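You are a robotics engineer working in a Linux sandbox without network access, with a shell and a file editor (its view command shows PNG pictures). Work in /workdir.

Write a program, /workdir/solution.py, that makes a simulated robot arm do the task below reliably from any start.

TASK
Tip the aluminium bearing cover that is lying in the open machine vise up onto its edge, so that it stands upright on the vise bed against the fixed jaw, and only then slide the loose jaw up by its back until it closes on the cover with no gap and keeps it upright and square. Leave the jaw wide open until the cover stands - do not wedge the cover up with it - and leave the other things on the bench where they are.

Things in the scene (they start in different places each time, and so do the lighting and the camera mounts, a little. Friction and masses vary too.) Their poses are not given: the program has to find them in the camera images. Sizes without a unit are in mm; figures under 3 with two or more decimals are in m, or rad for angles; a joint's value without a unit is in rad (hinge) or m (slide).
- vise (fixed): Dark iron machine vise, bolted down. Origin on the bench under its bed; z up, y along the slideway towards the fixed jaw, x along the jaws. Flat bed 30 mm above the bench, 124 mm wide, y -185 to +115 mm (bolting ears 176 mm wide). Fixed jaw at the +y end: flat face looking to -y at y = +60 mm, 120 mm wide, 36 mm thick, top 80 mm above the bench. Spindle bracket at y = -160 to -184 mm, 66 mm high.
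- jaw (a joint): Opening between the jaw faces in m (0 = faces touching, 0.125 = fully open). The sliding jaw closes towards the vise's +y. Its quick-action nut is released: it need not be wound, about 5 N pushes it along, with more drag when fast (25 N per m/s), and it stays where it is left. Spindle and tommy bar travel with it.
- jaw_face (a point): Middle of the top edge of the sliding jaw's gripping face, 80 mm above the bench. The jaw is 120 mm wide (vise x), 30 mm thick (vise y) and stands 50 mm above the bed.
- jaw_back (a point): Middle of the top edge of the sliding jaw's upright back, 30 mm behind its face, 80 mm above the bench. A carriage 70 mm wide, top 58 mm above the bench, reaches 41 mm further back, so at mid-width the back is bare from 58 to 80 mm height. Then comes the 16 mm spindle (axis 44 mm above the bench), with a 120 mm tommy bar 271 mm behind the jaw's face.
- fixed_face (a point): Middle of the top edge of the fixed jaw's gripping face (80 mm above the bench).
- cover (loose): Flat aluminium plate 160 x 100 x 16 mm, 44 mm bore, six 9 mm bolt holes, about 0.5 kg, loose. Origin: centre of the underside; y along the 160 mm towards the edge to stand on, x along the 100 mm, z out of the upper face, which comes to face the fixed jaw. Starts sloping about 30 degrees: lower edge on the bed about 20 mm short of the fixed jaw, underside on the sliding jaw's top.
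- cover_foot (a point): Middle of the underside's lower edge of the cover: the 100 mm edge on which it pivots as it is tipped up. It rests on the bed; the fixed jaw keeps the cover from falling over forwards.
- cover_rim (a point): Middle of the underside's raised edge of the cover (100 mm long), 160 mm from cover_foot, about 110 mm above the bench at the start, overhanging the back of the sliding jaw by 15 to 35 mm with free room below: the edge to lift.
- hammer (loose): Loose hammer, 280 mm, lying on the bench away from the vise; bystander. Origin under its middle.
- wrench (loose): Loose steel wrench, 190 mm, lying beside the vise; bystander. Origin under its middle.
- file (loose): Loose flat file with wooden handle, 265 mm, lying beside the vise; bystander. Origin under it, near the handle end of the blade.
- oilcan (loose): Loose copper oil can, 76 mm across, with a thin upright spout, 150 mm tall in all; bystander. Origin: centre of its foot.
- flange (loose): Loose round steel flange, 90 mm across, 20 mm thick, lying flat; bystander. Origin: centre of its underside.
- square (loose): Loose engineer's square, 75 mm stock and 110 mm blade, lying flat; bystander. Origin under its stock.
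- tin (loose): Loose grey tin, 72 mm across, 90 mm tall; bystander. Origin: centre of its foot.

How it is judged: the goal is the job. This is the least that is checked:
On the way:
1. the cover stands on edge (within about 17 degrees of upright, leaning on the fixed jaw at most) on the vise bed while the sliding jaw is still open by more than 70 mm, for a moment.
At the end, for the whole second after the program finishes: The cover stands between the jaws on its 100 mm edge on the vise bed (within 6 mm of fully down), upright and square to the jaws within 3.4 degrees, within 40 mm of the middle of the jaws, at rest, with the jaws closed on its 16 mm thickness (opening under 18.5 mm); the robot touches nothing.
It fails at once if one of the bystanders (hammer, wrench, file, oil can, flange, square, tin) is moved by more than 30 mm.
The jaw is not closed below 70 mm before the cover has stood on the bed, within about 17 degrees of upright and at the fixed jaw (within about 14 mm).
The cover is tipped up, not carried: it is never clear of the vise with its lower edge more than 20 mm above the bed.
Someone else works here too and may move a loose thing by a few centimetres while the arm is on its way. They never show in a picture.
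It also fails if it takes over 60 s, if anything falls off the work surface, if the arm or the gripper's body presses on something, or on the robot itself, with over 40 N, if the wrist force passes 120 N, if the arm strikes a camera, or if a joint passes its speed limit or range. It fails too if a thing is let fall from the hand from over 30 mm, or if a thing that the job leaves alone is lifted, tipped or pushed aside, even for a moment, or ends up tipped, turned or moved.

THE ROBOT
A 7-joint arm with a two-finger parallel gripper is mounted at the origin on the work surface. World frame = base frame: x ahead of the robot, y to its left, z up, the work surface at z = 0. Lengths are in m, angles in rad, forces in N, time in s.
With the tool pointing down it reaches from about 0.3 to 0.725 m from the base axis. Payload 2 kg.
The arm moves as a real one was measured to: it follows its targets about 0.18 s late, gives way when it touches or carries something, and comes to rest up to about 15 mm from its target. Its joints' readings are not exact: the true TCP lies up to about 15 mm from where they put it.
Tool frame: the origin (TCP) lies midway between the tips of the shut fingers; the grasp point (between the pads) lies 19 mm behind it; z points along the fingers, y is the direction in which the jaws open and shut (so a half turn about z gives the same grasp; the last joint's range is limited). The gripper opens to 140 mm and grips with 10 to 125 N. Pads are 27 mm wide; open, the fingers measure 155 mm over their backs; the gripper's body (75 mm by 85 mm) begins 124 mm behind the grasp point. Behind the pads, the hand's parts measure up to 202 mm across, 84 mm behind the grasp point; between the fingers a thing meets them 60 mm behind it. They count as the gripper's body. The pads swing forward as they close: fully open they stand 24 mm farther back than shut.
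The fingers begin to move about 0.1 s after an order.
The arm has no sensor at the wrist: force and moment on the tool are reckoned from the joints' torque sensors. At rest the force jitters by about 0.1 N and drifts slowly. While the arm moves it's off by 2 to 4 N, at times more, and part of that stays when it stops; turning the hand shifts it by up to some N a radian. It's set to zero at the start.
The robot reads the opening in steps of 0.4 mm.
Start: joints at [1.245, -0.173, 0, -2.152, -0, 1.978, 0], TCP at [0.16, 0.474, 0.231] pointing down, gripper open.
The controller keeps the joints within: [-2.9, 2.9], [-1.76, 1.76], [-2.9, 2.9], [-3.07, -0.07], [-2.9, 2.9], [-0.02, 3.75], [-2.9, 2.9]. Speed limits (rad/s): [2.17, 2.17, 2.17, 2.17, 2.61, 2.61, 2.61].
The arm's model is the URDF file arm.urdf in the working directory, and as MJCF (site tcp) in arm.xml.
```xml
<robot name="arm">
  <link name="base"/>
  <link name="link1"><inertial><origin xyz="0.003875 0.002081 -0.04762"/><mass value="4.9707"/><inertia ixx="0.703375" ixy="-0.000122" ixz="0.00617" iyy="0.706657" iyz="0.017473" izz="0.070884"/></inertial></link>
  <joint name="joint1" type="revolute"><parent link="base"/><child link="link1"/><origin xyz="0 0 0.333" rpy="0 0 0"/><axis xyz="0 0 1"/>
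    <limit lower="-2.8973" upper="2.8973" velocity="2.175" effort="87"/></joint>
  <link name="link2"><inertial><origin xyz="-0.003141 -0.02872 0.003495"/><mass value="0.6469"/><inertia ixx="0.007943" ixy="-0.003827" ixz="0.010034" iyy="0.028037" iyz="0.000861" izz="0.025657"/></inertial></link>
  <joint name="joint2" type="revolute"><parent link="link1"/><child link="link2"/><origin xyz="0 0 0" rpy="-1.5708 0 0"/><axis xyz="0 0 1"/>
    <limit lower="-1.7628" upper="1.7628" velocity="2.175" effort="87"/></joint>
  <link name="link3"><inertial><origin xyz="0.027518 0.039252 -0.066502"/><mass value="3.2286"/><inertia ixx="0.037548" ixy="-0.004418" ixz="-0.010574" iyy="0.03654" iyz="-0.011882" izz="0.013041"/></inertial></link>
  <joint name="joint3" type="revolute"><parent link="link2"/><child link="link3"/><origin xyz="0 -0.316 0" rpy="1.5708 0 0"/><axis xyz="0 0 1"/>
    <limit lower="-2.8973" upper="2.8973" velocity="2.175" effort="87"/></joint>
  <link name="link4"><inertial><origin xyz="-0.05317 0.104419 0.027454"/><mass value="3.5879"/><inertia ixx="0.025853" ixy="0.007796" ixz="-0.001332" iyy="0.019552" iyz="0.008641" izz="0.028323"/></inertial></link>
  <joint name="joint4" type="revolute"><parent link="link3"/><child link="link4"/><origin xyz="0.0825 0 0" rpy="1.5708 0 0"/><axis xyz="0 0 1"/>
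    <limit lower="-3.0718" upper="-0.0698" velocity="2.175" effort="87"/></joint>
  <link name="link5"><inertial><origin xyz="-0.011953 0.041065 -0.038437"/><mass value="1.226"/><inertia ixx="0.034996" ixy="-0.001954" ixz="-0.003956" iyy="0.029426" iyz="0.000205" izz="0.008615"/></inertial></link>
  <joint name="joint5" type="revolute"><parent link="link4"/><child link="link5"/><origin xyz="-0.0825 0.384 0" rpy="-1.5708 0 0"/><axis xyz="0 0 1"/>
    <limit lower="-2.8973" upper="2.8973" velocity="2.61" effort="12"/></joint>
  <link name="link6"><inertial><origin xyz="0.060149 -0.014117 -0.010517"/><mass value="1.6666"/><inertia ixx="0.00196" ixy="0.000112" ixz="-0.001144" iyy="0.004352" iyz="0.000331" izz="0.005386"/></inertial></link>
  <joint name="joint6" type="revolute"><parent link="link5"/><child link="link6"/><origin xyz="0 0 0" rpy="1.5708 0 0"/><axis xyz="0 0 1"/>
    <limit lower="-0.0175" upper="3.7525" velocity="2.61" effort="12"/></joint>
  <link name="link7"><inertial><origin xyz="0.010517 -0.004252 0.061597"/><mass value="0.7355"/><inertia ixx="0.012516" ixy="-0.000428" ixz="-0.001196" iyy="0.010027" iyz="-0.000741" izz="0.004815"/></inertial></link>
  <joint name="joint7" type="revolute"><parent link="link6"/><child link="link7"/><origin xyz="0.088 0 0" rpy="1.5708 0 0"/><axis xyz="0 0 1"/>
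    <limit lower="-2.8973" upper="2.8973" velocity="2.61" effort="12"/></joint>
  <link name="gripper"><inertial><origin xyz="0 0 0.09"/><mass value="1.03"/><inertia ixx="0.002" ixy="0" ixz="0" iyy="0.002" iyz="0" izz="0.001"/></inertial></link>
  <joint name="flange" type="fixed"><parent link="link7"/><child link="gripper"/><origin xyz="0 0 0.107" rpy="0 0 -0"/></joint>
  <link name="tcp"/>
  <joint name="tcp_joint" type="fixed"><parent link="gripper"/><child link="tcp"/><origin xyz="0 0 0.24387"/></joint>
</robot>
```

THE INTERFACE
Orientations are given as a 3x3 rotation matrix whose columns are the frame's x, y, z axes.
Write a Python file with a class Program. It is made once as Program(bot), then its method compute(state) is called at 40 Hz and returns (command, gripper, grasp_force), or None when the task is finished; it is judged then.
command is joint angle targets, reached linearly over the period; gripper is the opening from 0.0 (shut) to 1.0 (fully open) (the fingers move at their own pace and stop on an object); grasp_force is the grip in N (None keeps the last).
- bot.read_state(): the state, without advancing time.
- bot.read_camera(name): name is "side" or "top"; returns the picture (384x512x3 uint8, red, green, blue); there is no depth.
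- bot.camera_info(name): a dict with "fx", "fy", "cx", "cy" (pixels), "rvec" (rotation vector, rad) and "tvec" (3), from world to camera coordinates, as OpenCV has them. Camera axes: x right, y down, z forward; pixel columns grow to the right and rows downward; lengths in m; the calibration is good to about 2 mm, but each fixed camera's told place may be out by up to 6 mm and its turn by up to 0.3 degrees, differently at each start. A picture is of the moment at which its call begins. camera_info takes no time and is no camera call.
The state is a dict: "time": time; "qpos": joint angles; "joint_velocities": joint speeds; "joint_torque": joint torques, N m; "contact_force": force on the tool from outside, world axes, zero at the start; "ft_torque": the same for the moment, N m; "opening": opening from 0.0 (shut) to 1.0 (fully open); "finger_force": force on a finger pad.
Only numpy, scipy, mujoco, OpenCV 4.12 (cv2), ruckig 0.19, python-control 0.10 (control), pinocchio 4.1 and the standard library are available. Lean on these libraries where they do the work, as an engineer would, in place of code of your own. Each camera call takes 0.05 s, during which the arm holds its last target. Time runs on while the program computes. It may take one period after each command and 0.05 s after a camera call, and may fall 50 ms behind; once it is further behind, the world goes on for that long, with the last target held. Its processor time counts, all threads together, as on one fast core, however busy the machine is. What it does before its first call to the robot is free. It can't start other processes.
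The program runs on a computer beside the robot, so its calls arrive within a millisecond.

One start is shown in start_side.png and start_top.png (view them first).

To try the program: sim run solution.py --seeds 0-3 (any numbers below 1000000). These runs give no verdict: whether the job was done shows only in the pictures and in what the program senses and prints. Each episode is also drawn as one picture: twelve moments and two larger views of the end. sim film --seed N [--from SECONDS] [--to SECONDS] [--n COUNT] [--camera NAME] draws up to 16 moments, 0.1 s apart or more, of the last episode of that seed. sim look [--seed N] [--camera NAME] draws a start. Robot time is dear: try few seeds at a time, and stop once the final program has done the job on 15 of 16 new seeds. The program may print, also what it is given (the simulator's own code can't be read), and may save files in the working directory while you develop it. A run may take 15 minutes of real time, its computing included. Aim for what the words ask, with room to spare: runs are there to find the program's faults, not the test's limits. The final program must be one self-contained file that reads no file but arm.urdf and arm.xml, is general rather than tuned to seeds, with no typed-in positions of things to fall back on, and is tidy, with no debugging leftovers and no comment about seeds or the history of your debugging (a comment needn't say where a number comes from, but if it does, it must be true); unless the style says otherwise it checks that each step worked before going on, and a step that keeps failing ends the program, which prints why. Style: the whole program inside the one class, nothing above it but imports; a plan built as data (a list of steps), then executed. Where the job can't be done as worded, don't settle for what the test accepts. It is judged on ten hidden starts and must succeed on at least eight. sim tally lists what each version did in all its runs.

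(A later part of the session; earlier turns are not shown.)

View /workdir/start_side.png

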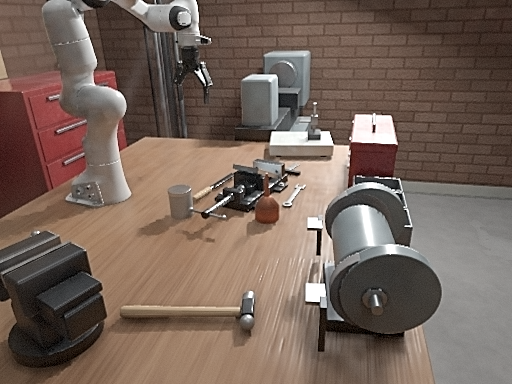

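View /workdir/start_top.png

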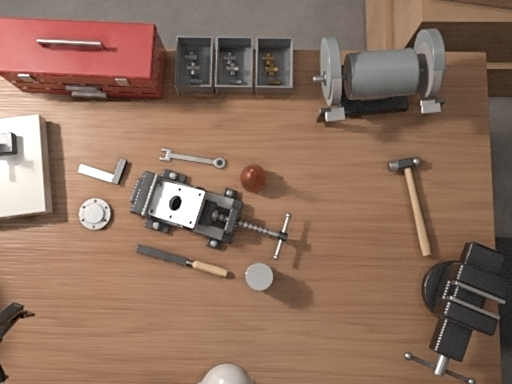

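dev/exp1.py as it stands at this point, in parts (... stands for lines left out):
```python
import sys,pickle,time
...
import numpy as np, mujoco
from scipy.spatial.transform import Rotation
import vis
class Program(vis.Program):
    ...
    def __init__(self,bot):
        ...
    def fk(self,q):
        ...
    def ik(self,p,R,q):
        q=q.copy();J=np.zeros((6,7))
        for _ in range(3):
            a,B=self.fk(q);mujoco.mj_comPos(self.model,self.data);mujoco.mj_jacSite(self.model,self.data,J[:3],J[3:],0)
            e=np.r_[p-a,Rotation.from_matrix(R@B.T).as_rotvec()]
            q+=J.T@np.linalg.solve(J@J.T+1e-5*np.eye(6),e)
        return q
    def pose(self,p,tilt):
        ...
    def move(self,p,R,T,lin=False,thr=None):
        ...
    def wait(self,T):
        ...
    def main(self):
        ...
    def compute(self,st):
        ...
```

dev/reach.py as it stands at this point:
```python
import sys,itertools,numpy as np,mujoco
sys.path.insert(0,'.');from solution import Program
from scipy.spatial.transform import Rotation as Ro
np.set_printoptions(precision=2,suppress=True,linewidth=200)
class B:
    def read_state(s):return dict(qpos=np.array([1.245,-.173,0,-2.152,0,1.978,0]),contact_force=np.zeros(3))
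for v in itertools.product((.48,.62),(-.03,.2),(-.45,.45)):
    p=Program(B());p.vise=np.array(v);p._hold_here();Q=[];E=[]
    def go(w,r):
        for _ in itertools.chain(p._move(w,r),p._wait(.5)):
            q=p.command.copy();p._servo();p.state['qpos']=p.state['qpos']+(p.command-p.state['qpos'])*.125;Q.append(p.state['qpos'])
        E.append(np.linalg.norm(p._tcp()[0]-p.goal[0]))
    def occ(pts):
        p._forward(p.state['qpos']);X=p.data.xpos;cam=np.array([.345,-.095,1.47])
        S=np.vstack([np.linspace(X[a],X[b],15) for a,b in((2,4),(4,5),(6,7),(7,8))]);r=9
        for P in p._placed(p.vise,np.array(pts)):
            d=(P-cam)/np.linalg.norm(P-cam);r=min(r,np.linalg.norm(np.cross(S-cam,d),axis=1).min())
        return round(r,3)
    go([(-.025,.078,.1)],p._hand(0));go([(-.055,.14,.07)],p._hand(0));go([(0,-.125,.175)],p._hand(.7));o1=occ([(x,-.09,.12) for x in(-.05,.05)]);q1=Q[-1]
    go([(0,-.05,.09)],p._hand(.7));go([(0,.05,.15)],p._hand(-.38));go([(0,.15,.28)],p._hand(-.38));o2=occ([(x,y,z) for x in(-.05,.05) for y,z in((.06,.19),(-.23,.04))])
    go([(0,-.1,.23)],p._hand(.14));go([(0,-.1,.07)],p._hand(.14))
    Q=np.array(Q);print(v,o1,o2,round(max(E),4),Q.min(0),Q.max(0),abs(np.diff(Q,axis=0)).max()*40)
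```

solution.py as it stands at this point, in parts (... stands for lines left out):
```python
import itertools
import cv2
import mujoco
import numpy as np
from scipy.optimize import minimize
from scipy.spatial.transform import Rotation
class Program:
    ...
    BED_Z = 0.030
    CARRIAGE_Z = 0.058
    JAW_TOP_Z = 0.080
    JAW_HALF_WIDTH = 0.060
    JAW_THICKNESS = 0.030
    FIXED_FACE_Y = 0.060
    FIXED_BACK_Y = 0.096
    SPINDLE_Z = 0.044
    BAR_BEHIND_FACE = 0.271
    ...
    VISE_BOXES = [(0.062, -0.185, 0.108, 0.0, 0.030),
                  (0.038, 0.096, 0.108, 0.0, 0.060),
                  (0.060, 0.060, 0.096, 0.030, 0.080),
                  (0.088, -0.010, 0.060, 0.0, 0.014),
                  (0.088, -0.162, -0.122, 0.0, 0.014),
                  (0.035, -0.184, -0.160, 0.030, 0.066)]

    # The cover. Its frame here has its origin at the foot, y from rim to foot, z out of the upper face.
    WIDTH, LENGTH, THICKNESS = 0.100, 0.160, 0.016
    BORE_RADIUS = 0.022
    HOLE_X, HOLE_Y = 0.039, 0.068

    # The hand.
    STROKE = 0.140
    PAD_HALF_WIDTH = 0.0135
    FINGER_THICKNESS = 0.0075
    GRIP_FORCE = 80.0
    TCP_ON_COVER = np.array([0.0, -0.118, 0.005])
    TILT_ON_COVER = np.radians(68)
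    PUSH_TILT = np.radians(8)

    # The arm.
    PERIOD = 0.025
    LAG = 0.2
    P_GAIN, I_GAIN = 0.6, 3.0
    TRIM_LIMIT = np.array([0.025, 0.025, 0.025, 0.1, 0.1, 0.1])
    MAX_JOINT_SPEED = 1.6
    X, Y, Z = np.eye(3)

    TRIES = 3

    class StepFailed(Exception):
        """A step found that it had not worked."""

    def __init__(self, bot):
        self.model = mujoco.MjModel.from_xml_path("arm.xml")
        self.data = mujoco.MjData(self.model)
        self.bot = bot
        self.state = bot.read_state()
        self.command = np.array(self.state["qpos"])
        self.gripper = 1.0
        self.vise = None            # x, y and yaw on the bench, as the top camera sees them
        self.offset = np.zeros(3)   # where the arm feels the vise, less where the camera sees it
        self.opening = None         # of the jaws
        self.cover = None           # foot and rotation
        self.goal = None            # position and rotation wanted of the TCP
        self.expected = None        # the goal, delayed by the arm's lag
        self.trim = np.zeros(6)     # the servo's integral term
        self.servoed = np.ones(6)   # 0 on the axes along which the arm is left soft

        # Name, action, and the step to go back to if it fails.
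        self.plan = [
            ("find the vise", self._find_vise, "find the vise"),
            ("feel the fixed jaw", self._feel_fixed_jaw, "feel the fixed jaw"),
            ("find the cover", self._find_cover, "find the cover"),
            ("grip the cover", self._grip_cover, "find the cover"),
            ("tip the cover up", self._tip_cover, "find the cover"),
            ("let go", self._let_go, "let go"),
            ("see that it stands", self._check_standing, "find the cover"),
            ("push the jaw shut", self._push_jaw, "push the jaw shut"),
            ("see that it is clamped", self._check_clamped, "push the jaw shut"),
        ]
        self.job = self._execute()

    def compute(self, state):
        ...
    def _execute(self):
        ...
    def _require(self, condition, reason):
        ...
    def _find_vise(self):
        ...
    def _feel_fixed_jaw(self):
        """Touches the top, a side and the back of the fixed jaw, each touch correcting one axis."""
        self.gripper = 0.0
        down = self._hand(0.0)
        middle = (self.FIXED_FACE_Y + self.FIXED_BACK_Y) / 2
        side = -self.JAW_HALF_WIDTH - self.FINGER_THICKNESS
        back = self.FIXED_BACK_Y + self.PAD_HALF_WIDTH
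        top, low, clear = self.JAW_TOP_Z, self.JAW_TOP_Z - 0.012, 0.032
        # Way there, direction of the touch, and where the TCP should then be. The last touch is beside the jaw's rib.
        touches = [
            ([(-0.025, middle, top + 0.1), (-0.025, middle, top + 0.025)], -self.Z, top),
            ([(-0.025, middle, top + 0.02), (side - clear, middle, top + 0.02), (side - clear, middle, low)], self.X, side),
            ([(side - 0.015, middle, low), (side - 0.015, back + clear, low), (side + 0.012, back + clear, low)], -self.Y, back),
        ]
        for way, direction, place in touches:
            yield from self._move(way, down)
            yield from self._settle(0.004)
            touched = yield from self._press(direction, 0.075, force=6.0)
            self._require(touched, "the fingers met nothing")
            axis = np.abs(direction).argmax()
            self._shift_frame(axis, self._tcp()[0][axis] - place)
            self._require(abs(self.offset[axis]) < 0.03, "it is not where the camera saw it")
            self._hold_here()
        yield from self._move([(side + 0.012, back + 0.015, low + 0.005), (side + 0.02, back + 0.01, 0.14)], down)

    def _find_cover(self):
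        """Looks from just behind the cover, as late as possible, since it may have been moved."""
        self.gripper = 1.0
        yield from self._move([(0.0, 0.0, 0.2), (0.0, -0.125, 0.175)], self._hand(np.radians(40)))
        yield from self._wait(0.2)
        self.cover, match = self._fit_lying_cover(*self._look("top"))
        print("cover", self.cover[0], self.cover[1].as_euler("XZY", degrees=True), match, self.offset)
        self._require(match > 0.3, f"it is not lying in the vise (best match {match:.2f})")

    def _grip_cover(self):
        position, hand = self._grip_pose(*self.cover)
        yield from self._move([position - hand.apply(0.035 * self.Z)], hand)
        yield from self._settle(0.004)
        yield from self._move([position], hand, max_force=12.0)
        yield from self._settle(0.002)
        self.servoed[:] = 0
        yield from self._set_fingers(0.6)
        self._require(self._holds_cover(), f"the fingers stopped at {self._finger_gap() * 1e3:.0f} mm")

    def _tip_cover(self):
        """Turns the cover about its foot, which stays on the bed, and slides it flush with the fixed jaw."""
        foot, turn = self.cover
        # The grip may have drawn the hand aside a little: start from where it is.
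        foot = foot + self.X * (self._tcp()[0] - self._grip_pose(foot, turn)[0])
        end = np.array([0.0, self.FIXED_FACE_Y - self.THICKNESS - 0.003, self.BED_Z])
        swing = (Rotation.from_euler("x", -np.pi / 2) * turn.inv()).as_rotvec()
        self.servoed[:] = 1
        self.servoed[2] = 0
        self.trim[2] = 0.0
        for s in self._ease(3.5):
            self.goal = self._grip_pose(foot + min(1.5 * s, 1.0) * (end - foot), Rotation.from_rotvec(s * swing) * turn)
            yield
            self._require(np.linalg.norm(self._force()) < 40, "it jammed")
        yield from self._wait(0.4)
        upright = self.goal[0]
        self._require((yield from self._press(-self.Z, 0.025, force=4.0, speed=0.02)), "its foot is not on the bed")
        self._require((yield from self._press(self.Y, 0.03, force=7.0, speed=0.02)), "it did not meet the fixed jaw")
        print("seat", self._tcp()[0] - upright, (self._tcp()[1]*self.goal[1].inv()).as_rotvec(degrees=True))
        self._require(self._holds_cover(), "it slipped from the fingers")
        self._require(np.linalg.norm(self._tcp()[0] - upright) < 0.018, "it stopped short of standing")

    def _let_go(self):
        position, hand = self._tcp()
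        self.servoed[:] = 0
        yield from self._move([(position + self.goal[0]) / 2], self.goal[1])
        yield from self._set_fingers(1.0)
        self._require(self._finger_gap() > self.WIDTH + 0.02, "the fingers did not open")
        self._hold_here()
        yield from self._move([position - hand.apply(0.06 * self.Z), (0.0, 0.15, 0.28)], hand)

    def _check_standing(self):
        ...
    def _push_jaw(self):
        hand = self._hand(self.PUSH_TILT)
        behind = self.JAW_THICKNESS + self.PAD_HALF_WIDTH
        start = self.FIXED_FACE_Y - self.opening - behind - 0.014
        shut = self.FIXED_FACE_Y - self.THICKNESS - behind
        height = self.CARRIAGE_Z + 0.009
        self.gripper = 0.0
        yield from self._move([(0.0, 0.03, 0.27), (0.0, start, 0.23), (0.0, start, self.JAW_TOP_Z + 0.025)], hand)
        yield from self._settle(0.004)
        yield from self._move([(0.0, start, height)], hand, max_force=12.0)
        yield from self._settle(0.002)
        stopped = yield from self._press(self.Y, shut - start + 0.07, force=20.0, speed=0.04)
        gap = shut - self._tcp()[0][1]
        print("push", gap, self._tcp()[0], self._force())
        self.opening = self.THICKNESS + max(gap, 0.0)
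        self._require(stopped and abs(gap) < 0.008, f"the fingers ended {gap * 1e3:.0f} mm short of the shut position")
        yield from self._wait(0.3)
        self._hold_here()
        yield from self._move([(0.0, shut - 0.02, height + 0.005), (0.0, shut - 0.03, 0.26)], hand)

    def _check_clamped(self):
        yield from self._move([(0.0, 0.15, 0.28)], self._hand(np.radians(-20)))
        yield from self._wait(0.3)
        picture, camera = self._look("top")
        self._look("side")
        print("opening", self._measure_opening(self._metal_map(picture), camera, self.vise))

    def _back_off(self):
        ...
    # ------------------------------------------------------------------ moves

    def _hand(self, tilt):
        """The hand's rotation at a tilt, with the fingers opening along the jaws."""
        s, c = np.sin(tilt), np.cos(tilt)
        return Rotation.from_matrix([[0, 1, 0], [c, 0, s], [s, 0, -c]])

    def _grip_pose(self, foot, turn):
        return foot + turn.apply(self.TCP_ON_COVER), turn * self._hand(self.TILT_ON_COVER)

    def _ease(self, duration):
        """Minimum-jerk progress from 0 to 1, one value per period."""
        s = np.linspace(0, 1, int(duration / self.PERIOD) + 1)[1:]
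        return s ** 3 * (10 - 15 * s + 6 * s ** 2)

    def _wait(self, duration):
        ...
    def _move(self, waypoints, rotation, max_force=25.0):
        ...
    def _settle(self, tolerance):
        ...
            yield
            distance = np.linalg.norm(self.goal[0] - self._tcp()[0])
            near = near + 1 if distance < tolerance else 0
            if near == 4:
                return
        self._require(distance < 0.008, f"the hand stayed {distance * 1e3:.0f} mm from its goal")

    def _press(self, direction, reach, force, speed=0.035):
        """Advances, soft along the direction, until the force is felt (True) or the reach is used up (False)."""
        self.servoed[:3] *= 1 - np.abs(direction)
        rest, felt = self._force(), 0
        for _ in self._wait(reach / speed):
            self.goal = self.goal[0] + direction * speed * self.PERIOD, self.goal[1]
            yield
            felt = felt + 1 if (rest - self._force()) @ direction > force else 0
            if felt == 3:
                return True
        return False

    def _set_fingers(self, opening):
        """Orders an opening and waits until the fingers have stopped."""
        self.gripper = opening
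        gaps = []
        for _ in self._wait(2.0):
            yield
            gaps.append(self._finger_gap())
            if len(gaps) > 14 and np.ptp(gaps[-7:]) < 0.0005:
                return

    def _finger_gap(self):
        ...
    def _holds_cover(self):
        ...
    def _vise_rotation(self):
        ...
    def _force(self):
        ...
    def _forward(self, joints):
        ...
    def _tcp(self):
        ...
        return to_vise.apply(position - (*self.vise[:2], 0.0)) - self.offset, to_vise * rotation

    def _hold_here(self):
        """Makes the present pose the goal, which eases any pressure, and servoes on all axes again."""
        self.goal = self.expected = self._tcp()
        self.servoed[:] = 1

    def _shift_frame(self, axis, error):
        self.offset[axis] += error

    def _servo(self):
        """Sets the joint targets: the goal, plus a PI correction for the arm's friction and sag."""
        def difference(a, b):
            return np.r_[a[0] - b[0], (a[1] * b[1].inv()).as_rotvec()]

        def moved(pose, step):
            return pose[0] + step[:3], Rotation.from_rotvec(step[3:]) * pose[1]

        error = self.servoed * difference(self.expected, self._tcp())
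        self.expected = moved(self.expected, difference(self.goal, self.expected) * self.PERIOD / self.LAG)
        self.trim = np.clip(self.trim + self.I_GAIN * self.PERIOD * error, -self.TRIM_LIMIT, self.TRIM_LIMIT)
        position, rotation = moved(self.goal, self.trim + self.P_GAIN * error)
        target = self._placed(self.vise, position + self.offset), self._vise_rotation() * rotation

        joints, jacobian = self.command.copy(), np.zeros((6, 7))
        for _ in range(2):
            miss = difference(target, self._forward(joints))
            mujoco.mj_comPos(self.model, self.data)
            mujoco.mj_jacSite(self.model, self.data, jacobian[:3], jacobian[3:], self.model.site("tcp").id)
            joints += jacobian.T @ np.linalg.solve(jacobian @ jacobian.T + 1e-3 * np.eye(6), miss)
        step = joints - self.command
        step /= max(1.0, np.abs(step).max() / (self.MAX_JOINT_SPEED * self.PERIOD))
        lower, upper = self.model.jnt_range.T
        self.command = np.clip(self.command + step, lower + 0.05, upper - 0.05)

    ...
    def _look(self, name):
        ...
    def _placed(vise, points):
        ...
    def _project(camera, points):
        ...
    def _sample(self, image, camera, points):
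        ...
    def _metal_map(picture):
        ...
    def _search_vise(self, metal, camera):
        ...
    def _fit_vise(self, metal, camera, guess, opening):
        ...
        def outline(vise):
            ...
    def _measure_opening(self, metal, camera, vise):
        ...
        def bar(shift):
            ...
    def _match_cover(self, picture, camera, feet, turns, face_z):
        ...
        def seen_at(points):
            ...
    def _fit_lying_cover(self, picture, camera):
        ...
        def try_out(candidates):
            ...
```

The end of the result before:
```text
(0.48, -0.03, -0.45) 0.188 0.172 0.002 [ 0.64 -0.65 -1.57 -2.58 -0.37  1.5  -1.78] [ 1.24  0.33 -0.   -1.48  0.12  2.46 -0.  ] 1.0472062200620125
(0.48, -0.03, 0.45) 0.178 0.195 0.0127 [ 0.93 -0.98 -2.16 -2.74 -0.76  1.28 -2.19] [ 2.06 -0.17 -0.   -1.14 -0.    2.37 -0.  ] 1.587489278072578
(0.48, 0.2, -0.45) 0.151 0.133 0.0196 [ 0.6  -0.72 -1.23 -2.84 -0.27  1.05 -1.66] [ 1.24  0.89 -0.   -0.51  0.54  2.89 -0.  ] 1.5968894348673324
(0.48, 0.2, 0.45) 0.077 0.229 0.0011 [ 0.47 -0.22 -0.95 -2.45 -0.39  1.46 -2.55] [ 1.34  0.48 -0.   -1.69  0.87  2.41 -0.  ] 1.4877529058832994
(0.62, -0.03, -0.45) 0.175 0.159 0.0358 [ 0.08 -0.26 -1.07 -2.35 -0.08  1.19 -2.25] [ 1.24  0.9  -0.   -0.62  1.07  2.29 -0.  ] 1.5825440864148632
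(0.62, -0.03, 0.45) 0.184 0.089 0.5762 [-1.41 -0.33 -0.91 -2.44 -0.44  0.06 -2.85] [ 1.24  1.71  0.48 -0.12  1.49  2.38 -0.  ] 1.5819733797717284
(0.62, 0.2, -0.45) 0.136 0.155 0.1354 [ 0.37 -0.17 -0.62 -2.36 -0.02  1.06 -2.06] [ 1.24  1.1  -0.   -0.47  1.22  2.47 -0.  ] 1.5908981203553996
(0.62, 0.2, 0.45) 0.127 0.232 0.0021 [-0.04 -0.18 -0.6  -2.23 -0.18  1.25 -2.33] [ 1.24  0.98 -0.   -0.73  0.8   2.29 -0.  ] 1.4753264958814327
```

```bash
cd /workdir; python - <<'E'
s=open('solution.py').read()
def R(a,b):
    global s
    assert s.count(a)==1,a
    s=s.replace(a,b)
R('''    TCP_ON_COVER = np.array([0.0, -0.118, 0.005])
    TILT_ON_COVER = np.radians(68)
''','''    TIPS_ON_COVER = np.array([0.0, -0.128, 0.009])  # far enough up to clear the loose jaw
    TIPS_BEHIND_TCP = 0.011                         # at the cover's width
    GRIP_TILTS = np.radians([38, 42, 34, 46, 30, 50, 26, 22, 18])  # in order of preference
''')
R('''    MAX_JOINT_SPEED = 1.6
''','''    MAX_JOINT_SPEED = 1.6
    SHOULDER = np.array([0.0, 0.0, 0.333])
    WRIST_BEHIND_TCP, WRIST_ASIDE = 0.351, 0.088
    MAX_STRETCH = 0.68  # shoulder to wrist; the arm is straight at 0.72
''')
R('''        self.goal = None ''','''        self.grip = None            # the hand's rotation in the cover's frame
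        self.goal = None ''')
R('''        yield from self._move([(0.0, 0.0, 0.2), (0.0, -0.125, 0.175)], self._hand(np.radians(40)))
''','''        hand = self._hand(np.radians(35))
        yield from self._move([(0.0, 0.03, 0.2), self._within_reach((0.0, -0.17, 0.19), hand)], hand)
''')
R('''        position, hand = self._grip_pose(*self.cover)
''','''        self.grip = self._choose_grip()
        position, hand = self._grip_pose(self.grip, *self.cover)
''')
s=s.replace("self._grip_pose(foot, turn)[0]","self._grip_pose(self.grip, foot, turn)[0]")
R('''        end = np.array([0.0, self.FIXED_FACE_Y - self.THICKNESS - 0.003, self.BED_Z])
        swing = (Rotation.from_euler("x", -np.pi / 2) * turn.inv()).as_rotvec()
''','''        end = self.STANDING[0] - 0.003 * self.Y
        swing = (self.STANDING[1] * turn.inv()).as_rotvec()
''')
R('''            self.goal = self._grip_pose(foot + min(1.5 * s, 1.0) * (end - foot), Rotation.from_rotvec(s * swing) * turn)
''','''            slid = foot + min(1.5 * s, 1.0) * (end - foot)
            self.goal = self._grip_pose(self.grip, slid, Rotation.from_rotvec(s * swing) * turn)
''')
R('''    HOLE_X, HOLE_Y = 0.039, 0.068
''','''    HOLE_X, HOLE_Y = 0.039, 0.068
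    STANDING = np.array([0.0, FIXED_FACE_Y - THICKNESS, BED_Z]), Rotation.from_euler("x", -np.pi / 2)
''')
R('''        yield from self._move([position - hand.apply(0.06 * self.Z), (0.0, 0.15, 0.28)], hand)
''','''        yield from self._step_aside([position + 0.075 * self.Z])
''')
R('''        yield from self._move([(0.0, shut - 0.02, height + 0.005), (0.0, shut - 0.03, 0.26)], hand)
''','''        yield from self._move([(0.0, shut - 0.02, height + 0.005), (0.0, shut - 0.03, 0.24)], hand)
''')
R('''        yield from self._move([(0.0, 0.15, 0.28)], self._hand(np.radians(-20)))
''','''        yield from self._step_aside([])
''')
R("[(0.0, 0.03, 0.27), (0.0, start, 0.23), (0.0","[(0.0, -0.02, 0.24), (0.0, start, 0.18), (0.0")
R('''    def _grip_pose(self, foot, turn):
        return foot + turn.apply(self.TCP_ON_COVER), turn * self._hand(self.TILT_ON_COVER)
''','''    def _grip_pose(self, grip, foot, turn):
        return foot + turn.apply(self.TIPS_ON_COVER + grip.apply(self.TIPS_BEHIND_TCP * self.Z)), turn * grip

    def _choose_grip(self):
        """The most preferred grip with which the arm reaches both ends of the turn, or else the least stretched."""
        slope = np.arcsin(-self.cover[1].apply(self.Y)[2])
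        grips = [self._hand(tilt + slope) for tilt in self.GRIP_TILTS]
        stretches = [max(self._stretch(*self._grip_pose(grip, *pose)) for pose in (self.cover, self.STANDING))
                     for grip in grips]
        return grips[np.maximum(stretches, self.MAX_STRETCH - 0.03).argmin()]

    def _stretch(self, position, hand):
        """Distance from shoulder to wrist with the TCP at this pose."""
        axis = (self._vise_rotation() * hand).apply(self.Z)
        arm = self._placed(self.vise, position + self.offset) - self.WRIST_BEHIND_TCP * axis - self.SHOULDER
        return np.hypot(arm @ axis, np.linalg.norm(np.cross(arm, axis)) - self.WRIST_ASIDE)

    def _within_reach(self, position, hand):
        """A position in free space, drawn towards the base as far as the arm needs."""
        position = np.array(position)
        outward = self._vise_rotation().inv().apply(self._placed(self.vise, position) * (1, 1, 0))
        while self._stretch(position, hand) > self.MAX_STRETCH:
            position -= 0.01 * outward
        return position

    def _step_aside(self, waypoints):
        """Takes the hand beyond the fixed jaw, where it hides the vise from neither camera."""
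        hand = self._hand(np.radians(-10))
        yield from self._move([*waypoints, self._within_reach((0.0, 0.17, 0.24), hand)], hand)
''')
R('''        joints, jacobian = self.command.copy(), np.zeros((6, 7))
''','''        joints, jacobian = self.command.copy(), np.zeros((6, 7))
        joints[2] *= 0.97  # keeps the elbow up; the steps below undo its effect on the TCP
''')
R("for _ in range(2):","for _ in range(3):")
R('''            self._shift_frame(axis, self._tcp()[0][axis] - place)
''','''            self.offset[axis] += self._tcp()[0][axis] - place
''')
R('''    def _shift_frame(self, axis, error):
        self.offset[axis] += error

''','')
open('solution.py','w').write(s)
s=open('dev/reach.py').read()
a=s.index("    go([(-.025");b=s.index("    Q=np.array")
s=s[:a]+'''    p.cover=np.array([0,.048,.03]),Ro.from_euler('x',-.49);g=p._choose_grip()
    go([(-.025,.078,.1)],p._hand(0));go([(-.055,.14,.07)],p._hand(0));h=p._hand(.61);go([p._within_reach((0,-.17,.19),h)],h);o1=occ([(x,-.09,.12) for x in(-.05,.05)]);q1=Q[-1]
    a,h=p._grip_pose(g,*p.cover);go([a-h.apply([0,0,.035]),a],h);tl=np.degrees(np.arcsin(h.as_matrix()[1,2])).round()
    a,h=p._grip_pose(g,*p.STANDING);go([a],h);h=p._hand(-.17);go([a+[0,0,.075],p._within_reach((0,.17,.24),h)],h);o2=occ([(x,y,z) for x in(-.05,.05) for y,z in((.06,.19),(-.23,.04))])
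    go([(0,-.02,.24),(0,-.1,.18)],p._hand(.14));go([(0,-.1,.07)],p._hand(.14))
'''+s[b:].replace("o1,o2","tl,o1,o2")
open('dev/reach.py','w').write(s)
E
python dev/reach.py
```

```text
(0.48, -0.03, -0.45) 38.0 0.214 0.12 0.0011 [-0.49 -0.37 -0.55 -2.56 -0.37  1.76 -2.28] [ 1.24  0.15  0.34 -1.73  0.84  2.44 -0.  ] 1.5325629892172277
(0.48, -0.03, 0.45) 38.0 0.102 0.164 0.0015 [-0.41 -0.5  -0.6  -2.76 -0.47  1.27 -2.64] [ 1.24  0.68  0.29 -1.13  0.48  2.43 -0.  ] 1.585061924794866
(0.48, 0.2, -0.45) 38.0 0.173 0.108 0.002 [ 0.09 -0.64 -0.46 -2.79 -0.29  1.55 -2.06] [ 1.24  0.52  0.28 -1.17  1.18  2.6  -0.  ] 1.5796918205708987
(0.48, 0.2, 0.45) 38.0 0.113 0.193 0.001 [-0.06 -0.22 -0.33 -2.45 -0.46  1.57 -2.39] [ 1.24  0.37  0.2  -1.63  0.61  2.41 -0.  ] 1.3688079823602584
(0.62, -0.03, -0.45) 42.0 0.201 0.122 0.0012 [-0.52 -0.26 -0.41 -2.35 -0.28  1.58 -2.19] [ 1.24  0.54  0.04 -1.15  0.91  2.34 -0.  ] 1.3448128435857765
(0.62, -0.03, 0.45) 18.0 0.134 0.153 0.0014 [-0.42 -0.33 -0.55 -2.44 -0.95  1.32 -2.55] [ 1.24  0.66  0.   -1.17  0.42  2.38 -0.  ] 1.585701888575386
(0.62, 0.2, -0.45) 50.0 0.156 0.119 0.0013 [-0.07 -0.17 -0.25 -2.36 -0.11  1.55 -2.29] [ 1.24  0.68  0.01 -1.05  1.38  2.51 -0.  ] 1.5745393607755886
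(0.62, 0.2, 0.45) 34.0 0.139 0.192 0.0012 [-0.16 -0.18 -0.28 -2.23 -0.5   1.44 -2.27] [ 1.24  0.71  0.04 -1.14  0.53  2.3  -0.  ] 1.457676929995717
```

```bash
cd /workdir; mkdir -p logs; cat > dev/logged.py <<'E'
import sys,pickle,time
sys.path.insert(0,'/workdir')
import numpy as np, solution
class Program(solution.Program):
    def __init__(s,bot):
        s.log=[];s.pics=[];s.marks=[];super().__init__(bot)
        def wrap(n,a):
            def f():
                s.marks.append((s.state['time'],n));yield from a()
            return f
        s.plan[:]=[(n,wrap(n,a),b) for n,a,b in s.plan]
    def _look(s,n):
        r=super()._look(n);s.pics.append((s.marks[-1][1],n,*r));return r
    def compute(s,st):
        r=super().compute(st)
        if s.goal is not None:
            p,R=s._tcp();s.log.append(np.r_[st['time'],s.goal[0],p,s._force(),(R*s.goal[1].inv()).as_rotvec(degrees=True),st['opening']*140,s.trim,st['joint_velocities']])
        if r is None:
            k='%.0f_%.0f'%(s.vise[0]*1e3,s.vise[1]*1e3);print('log',k,s.vise.round(3),[round(t,1) for t,_ in s.marks])
            pickle.dump(dict(log=np.array(s.log),pics=s.pics,marks=s.marks,vise=s.vise),open('/workdir/logs/%s.pkl'%k,'wb'))
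        return r
E
cat > dev/pl.py <<'E'
import pickle,sys,glob,os,numpy as np,matplotlib.pyplot as P
f=sys.argv[1] if len(sys.argv)>1 else max(glob.glob('logs/*'),key=os.path.getmtime)
d=pickle.load(open(f,'rb'));L=d['log'];t=L[:,0]
f,a=P.subplots(6,figsize=(20,17),sharex=True)
a[0].plot(t,L[:,1:4]*1e3,':');a[0].set_prop_cycle(None);a[0].plot(t,L[:,4:7]*1e3);a[0].plot(t,L[:,13],'k');a[0].set_ylim(-180,260)
a[1].plot(t[8:],(L[8:,4:7]-L[:-8,1:4])*1e3);a[1].set_ylim(-25,25);a[2].plot(t,L[:,7:10]);a[3].plot(t,L[:,10:13]);a[3].set_ylim(-6,6);a[4].plot(t,L[:,14:17]*1e3);a[5].plot(t,L[:,20:27])
for x in a:
    x.grid()
    for m,_ in d['marks']:x.axvline(m,c='k',lw=.7)
P.tight_layout();P.savefig('dev/a.png',dpi=90)
E
sim run dev/logged.py --seeds 0; python dev/pl.py
```

View /workdir/dev/a.png

```text
seed 0: ran (47.2 s, 0.75 s of it while the program computed)
  peaks (forces smoothed over 0.04 s; joint_speed as a share of its limit): {'wrist_N': 10.13, 'joint_speed': 0.55}
  printed:
    cover [0.003  0.0498 0.0302] [-2.68673394e+01  4.58366236e-01 -1.59027734e-15] 0.7938161 [ 0.00509456 -0.00375124  0.0067129 ]
    Could not tip the cover up: it did not meet the fixed jaw.
    cover [-0.0316      0.0168      0.03194533] [-3.63495798e+01  4.45836624e+00  3.18055468e-15] 0.31215572 [ 0.00509456 -0.00375124  0.0067129 ]
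    Could not grip the cover: the fingers stopped at 84 mm.
    cover [0.0256     0.0512     0.03738132] [-2.31452176e+01 -1.69167325e+01 -3.18055468e-15] 0.328489 [ 0.00509456 -0.00375124  0.0067129 ]
    Could not grip the cover: the fingers stopped at 84 mm.
    cover [0.0256     0.0512     0.03738132] [-2.31452176e+01 -1.69167325e+01 -3.18055468e-15] 0.32013923 [ 0.00509456 -0.00375124  0.0067129 ]
    Could not grip the cover: the fingers stopped at 84 mm.
    Giving up: 'grip the cover' failed 3 times.
    log 567_10 [ 0.567  0.01  -0.396] [0.0, 0.0, 11.2, 13.2, 16.9, 24.4, 26.7, 31.2, 33.2, 38.7, 40.7]
seed 0 drawn, picture: /workdir/pics/film_10_0.png
1 run
```

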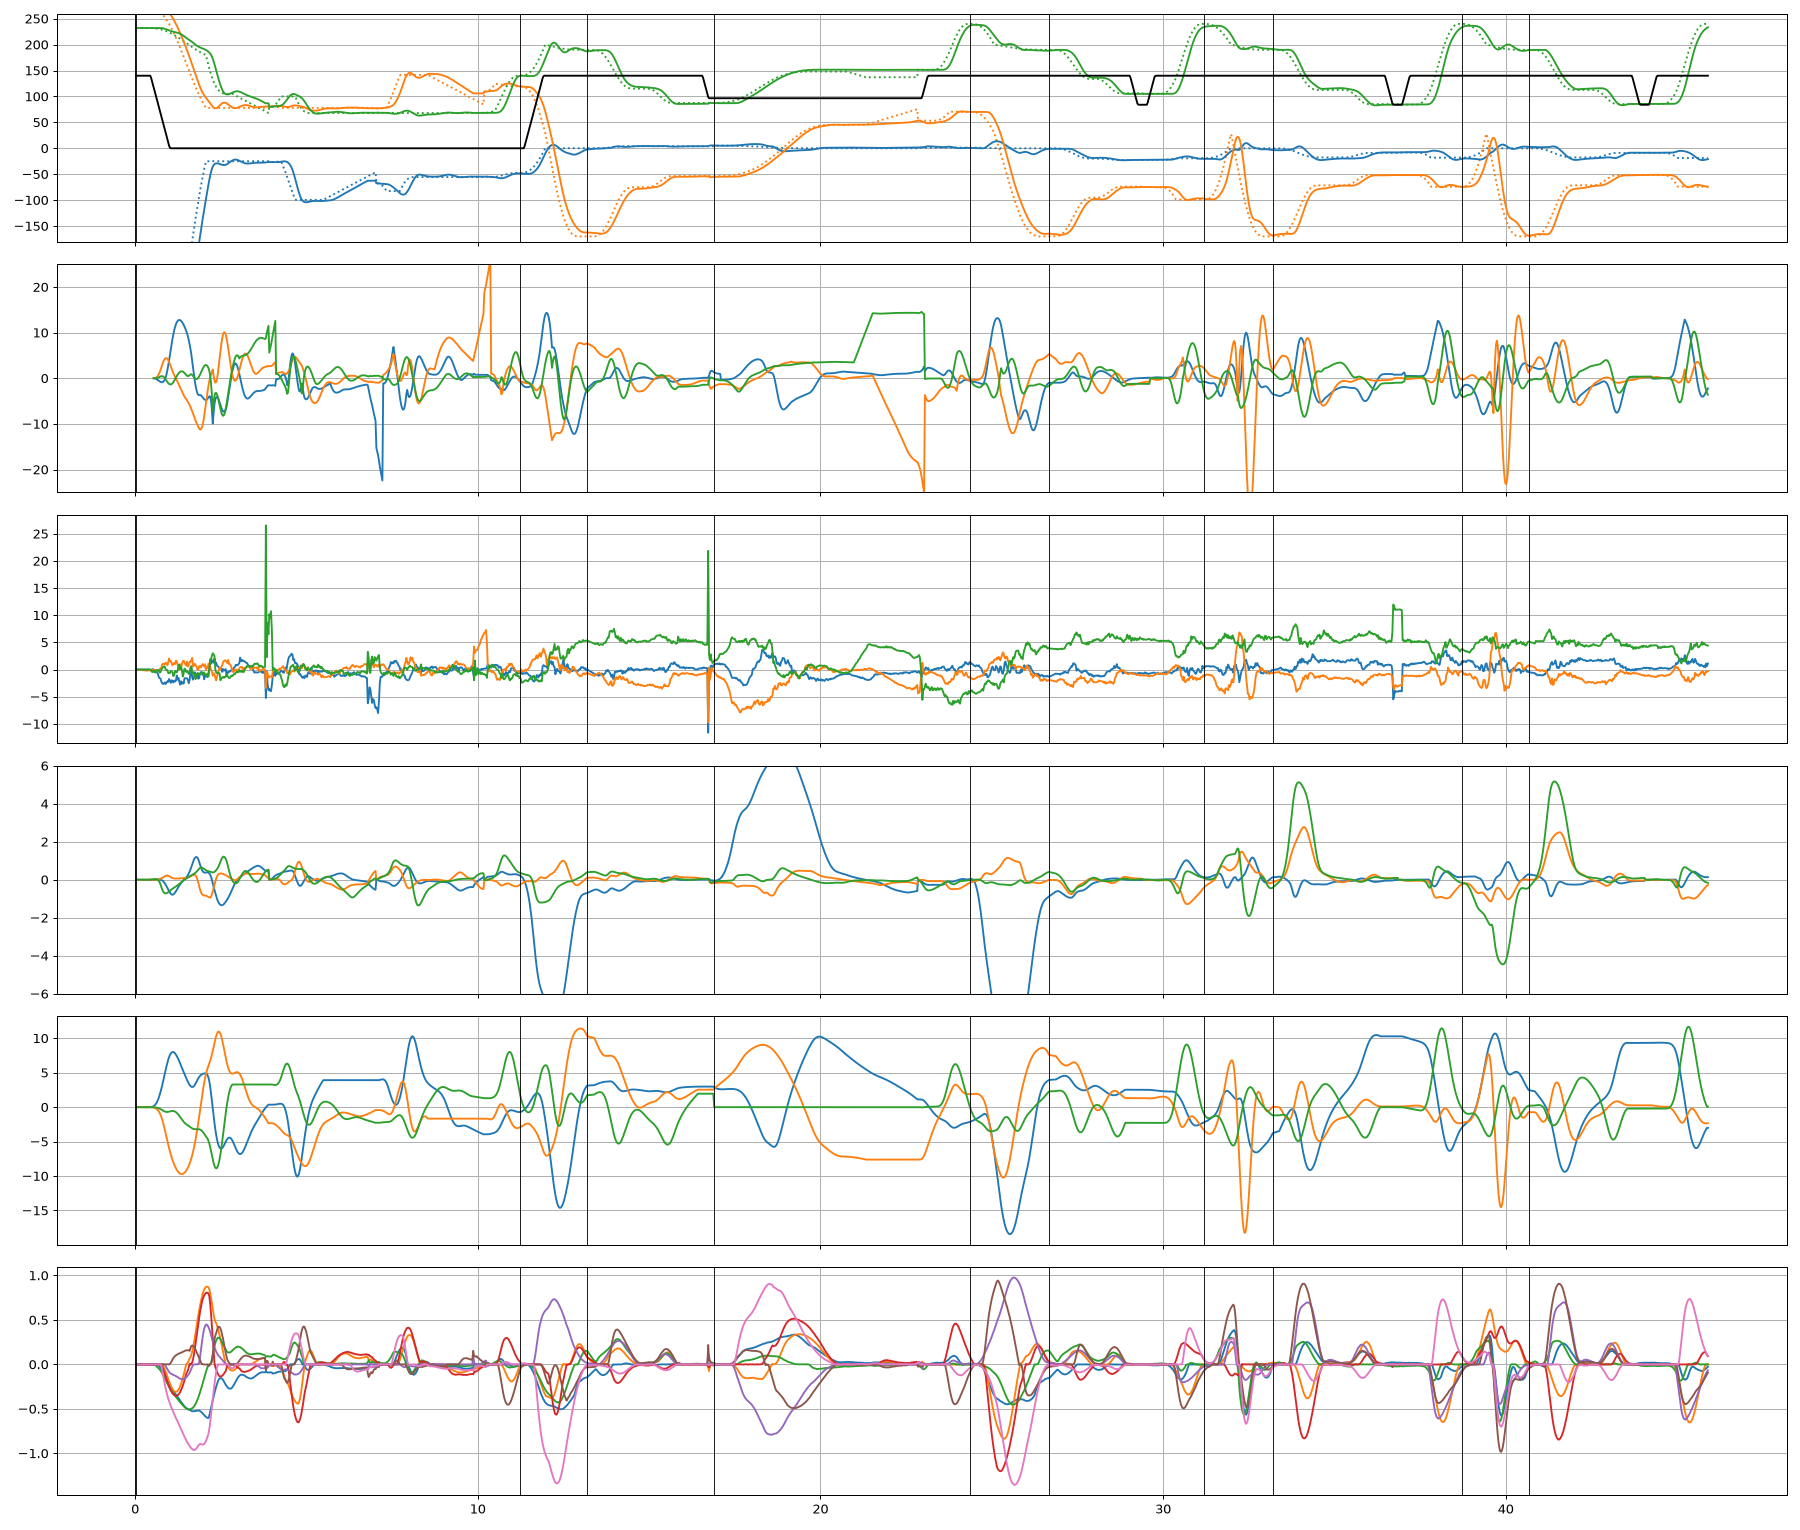

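```bash
cd /workdir; sim film --seed 0 --from 16 --to 26 --n 16 --camera side; sim film --seed 0 --from 16 --to 26 --n 12
```

View /workdir/pics/film_10_0.png

```text
picture: /workdir/pics/part_0_0.png
picture: /workdir/pics/part_1_0.png
```

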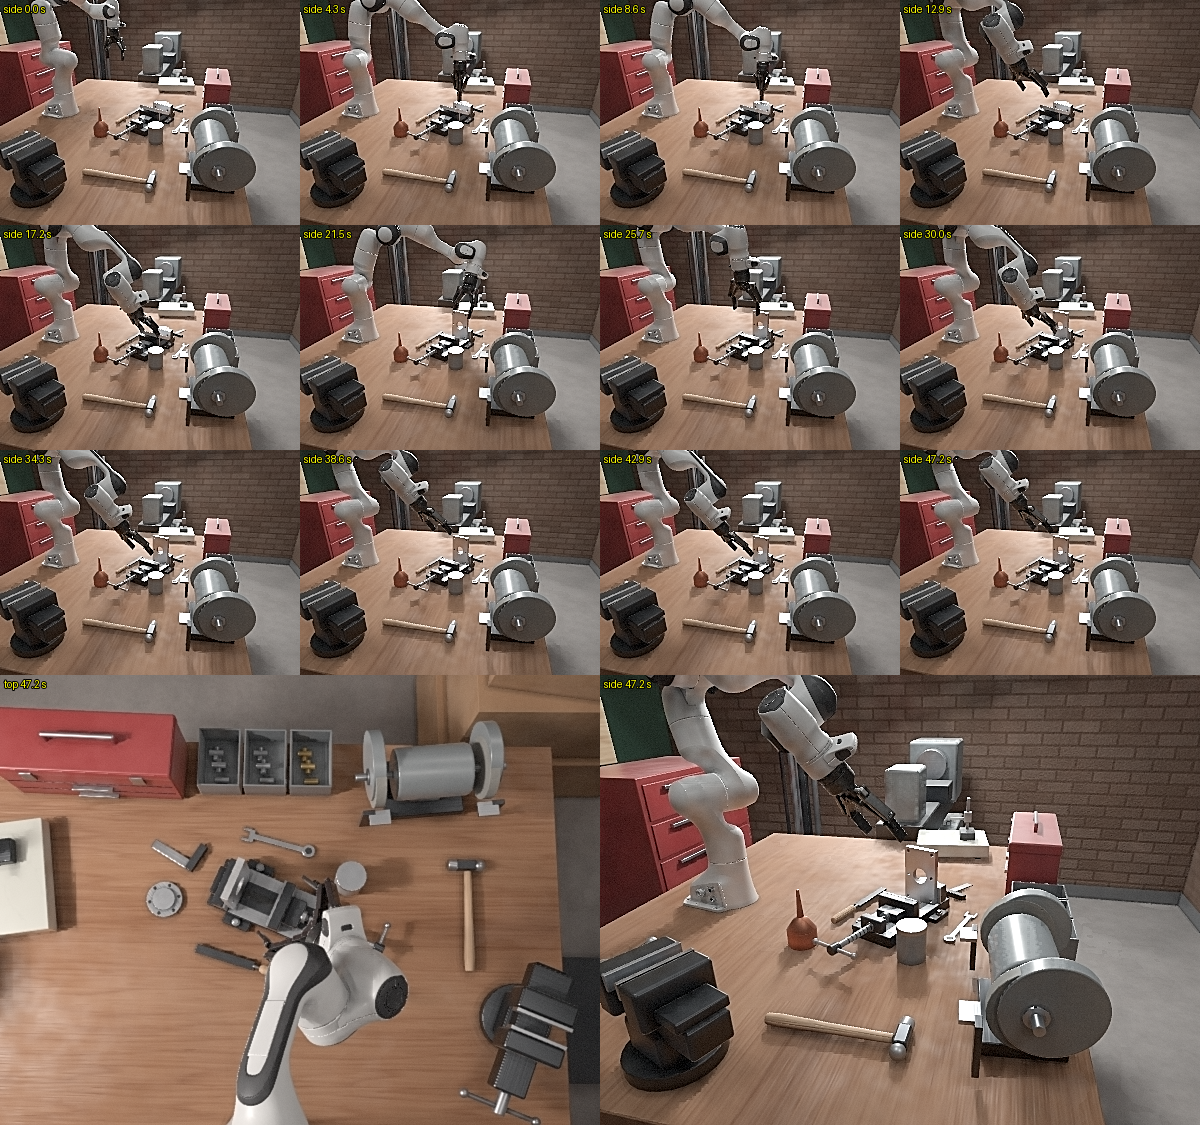

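```bash
cd /workdir; mv logs/567_10.pkl logs/old0.pkl; python - <<'E'
s=open('solution.py').read()
def R(a,b):
    global s
    assert s.count(a)==1,a
    s=s.replace(a,b)
a=s.index("        end = self.STANDING[0] - 0.003");b=s.index("    def _let_go")
s=s[:a]+'''        end = self.STANDING[0] - 0.004 * self.Y
        swing = (self.STANDING[1] * turn.inv()).as_rotvec()
        self.servoed[:] = 1
        self.servoed[2] = 0  # soft in height, so that the bed, not the servo, sets the foot's height
        self.trim[2] = -0.002
        path = [self._grip_pose(self.grip, foot + min(2.0 * s, 1.0) * (end - foot), Rotation.from_rotvec(s * swing) * turn)
                for s in self._ease(4.0)]
        for done, self.goal in enumerate(path):
            yield
            if np.linalg.norm(self._force()) > 35:
                for self.goal in path[done::-1]:
                    yield
                raise self.StepFailed("it jammed, and was laid down again")
        yield from self._wait(0.3)
        self._require((yield from self._press(-self.Z, 0.025, force=3.0, speed=0.02)), "its foot is not on the bed")
        yield from self._move([self.goal[0] + 0.005 * self.Y], self.goal[1])
        yield from self._wait(0.4)
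        miss = self._tcp()[0] - self._grip_pose(self.grip, *self.STANDING)[0]
        print("seat", miss, (self._tcp()[1]*self.goal[1].inv()).as_rotvec(degrees=True), self.state["finger_force"])
        self._require(self._holds_cover(), "it slipped from the fingers")
        self._require(np.linalg.norm(miss) < 0.015, "it stopped short of standing")

'''+s[b:]
R('''self._tip_cover, "find the cover")''','''self._tip_cover, "see that it stands")''')
R('''        self.gripper = opening
        gaps = []
        for _ in self._wait(2.0):
            yield
            gaps.append(self._finger_gap())
            if len(gaps) > 14 and np.ptp(gaps[-7:]) < 0.0005:
                return
''','''        for self.gripper in np.linspace(self.state["opening"], opening, 28):
            yield
        yield from self._wait(0.3)
''')
R('"""Orders an opening and waits until the fingers have stopped."""','"""Opens or closes the fingers gently."""')
R("[(0.0, 0.03, 0.2), self._w","[(0.0, 0.03, 0.21), self._w")
R("force, speed=0.035)","force, speed=0.03)")
open('solution.py','w').write(s)
E
sim run dev/logged.py --seeds 1-3; python dev/pl.py
```

View /workdir/dev/a.png

```text
seed 1: ran (39.64 s, 0.39 s of it while the program computed)
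  peaks (forces smoothed over 0.04 s; joint_speed as a share of its limit): {'wrist_N': 19.68, 'joint_speed': 0.55}
  printed:
    cover [-0.006   0.0474  0.0302] [-2.80661186e+01  4.58366236e-01  1.59027734e-15] 0.45813394 [ 0.00498161 -0.01575438  0.00644377]
    seat [ 0.00074015 -0.00224473  0.00549299] [-0.38505551 -0.09974044 -0.03367687] 87.54870884229604
    push 0.0003966008261384185 [0.00093759 0.0001034  0.06783006] [  7.51240211 -18.04253541  -0.04401689]
    opening (np.float64(0.0185), np.float32(0.76286536))
    Done: the cover stands clamped in the vise.
    log 550_170 [0.55  0.17  0.357] [0.0, 0.0, 12.6, 14.6, 18.2, 23.9, 26.9, 27.1, 36.5]
seed 2: ran (38.94 s, 0.39 s of it while the program computed)
  peaks (forces smoothed over 0.04 s; joint_speed as a share of its limit): {'wrist_N': 21.33, 'joint_speed': 0.52}
  printed:
    cover [0.0008 0.0482 0.0302] [-27.49139475  -0.45836624   0.        ] 0.8729899 [ 0.0023231  -0.00689214  0.00628824]
    seat [ 0.00087804 -0.00282131  0.0040921 ] [-0.60465481 -0.23975933  0.11165165] 87.70195601682644
    push 0.000362604270368448 [-0.00029804  0.0001374   0.06763612] [ -2.34483649 -22.1661489    4.84210182]
    opening (np.float64(0.018000000000000002), np.float32(0.92338926))
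    Done: the cover stands clamped in the vise.
    log 533_19 [ 0.533  0.019 -0.336] [0.0, 0.0, 11.7, 13.7, 17.9, 23.5, 26.5, 26.7, 35.8]
seed 3: ran (38.28 s, 0.38 s of it while the program computed)
  peaks (forces smoothed over 0.04 s; joint_speed as a share of its limit): {'wrist_N': 20.58, 'joint_speed': 0.47}
  printed:
    cover [-0.003   0.0476  0.0302] [-27.88887768   0.45836624   0.        ] 0.8729707 [ 0.00569166 -0.00348164  0.005663  ]
    seat [ 0.00089172 -0.00219077  0.00563353] [-0.33516322 -0.1291237  -0.01702662] 87.34976575369728
    push 0.0007320844932299174 [ 0.00175943 -0.00023208  0.06742706] [  3.22844614 -20.85891709  -3.24777211]
    opening (np.float64(0.0195), np.float32(0.9503294))
    Done: the cover stands clamped in the vise.
    log 510_1 [0.51  0.001 0.061] [0.0, 0.0, 11.5, 13.5, 17.0, 22.6, 25.6, 25.9, 35.1]
seed 1 drawn, picture: /workdir/pics/film_13_1.png
seed 2 drawn, picture: /workdir/pics/film_13_2.png
seed 3 drawn, picture: /workdir/pics/film_13_3.png
3 run
```

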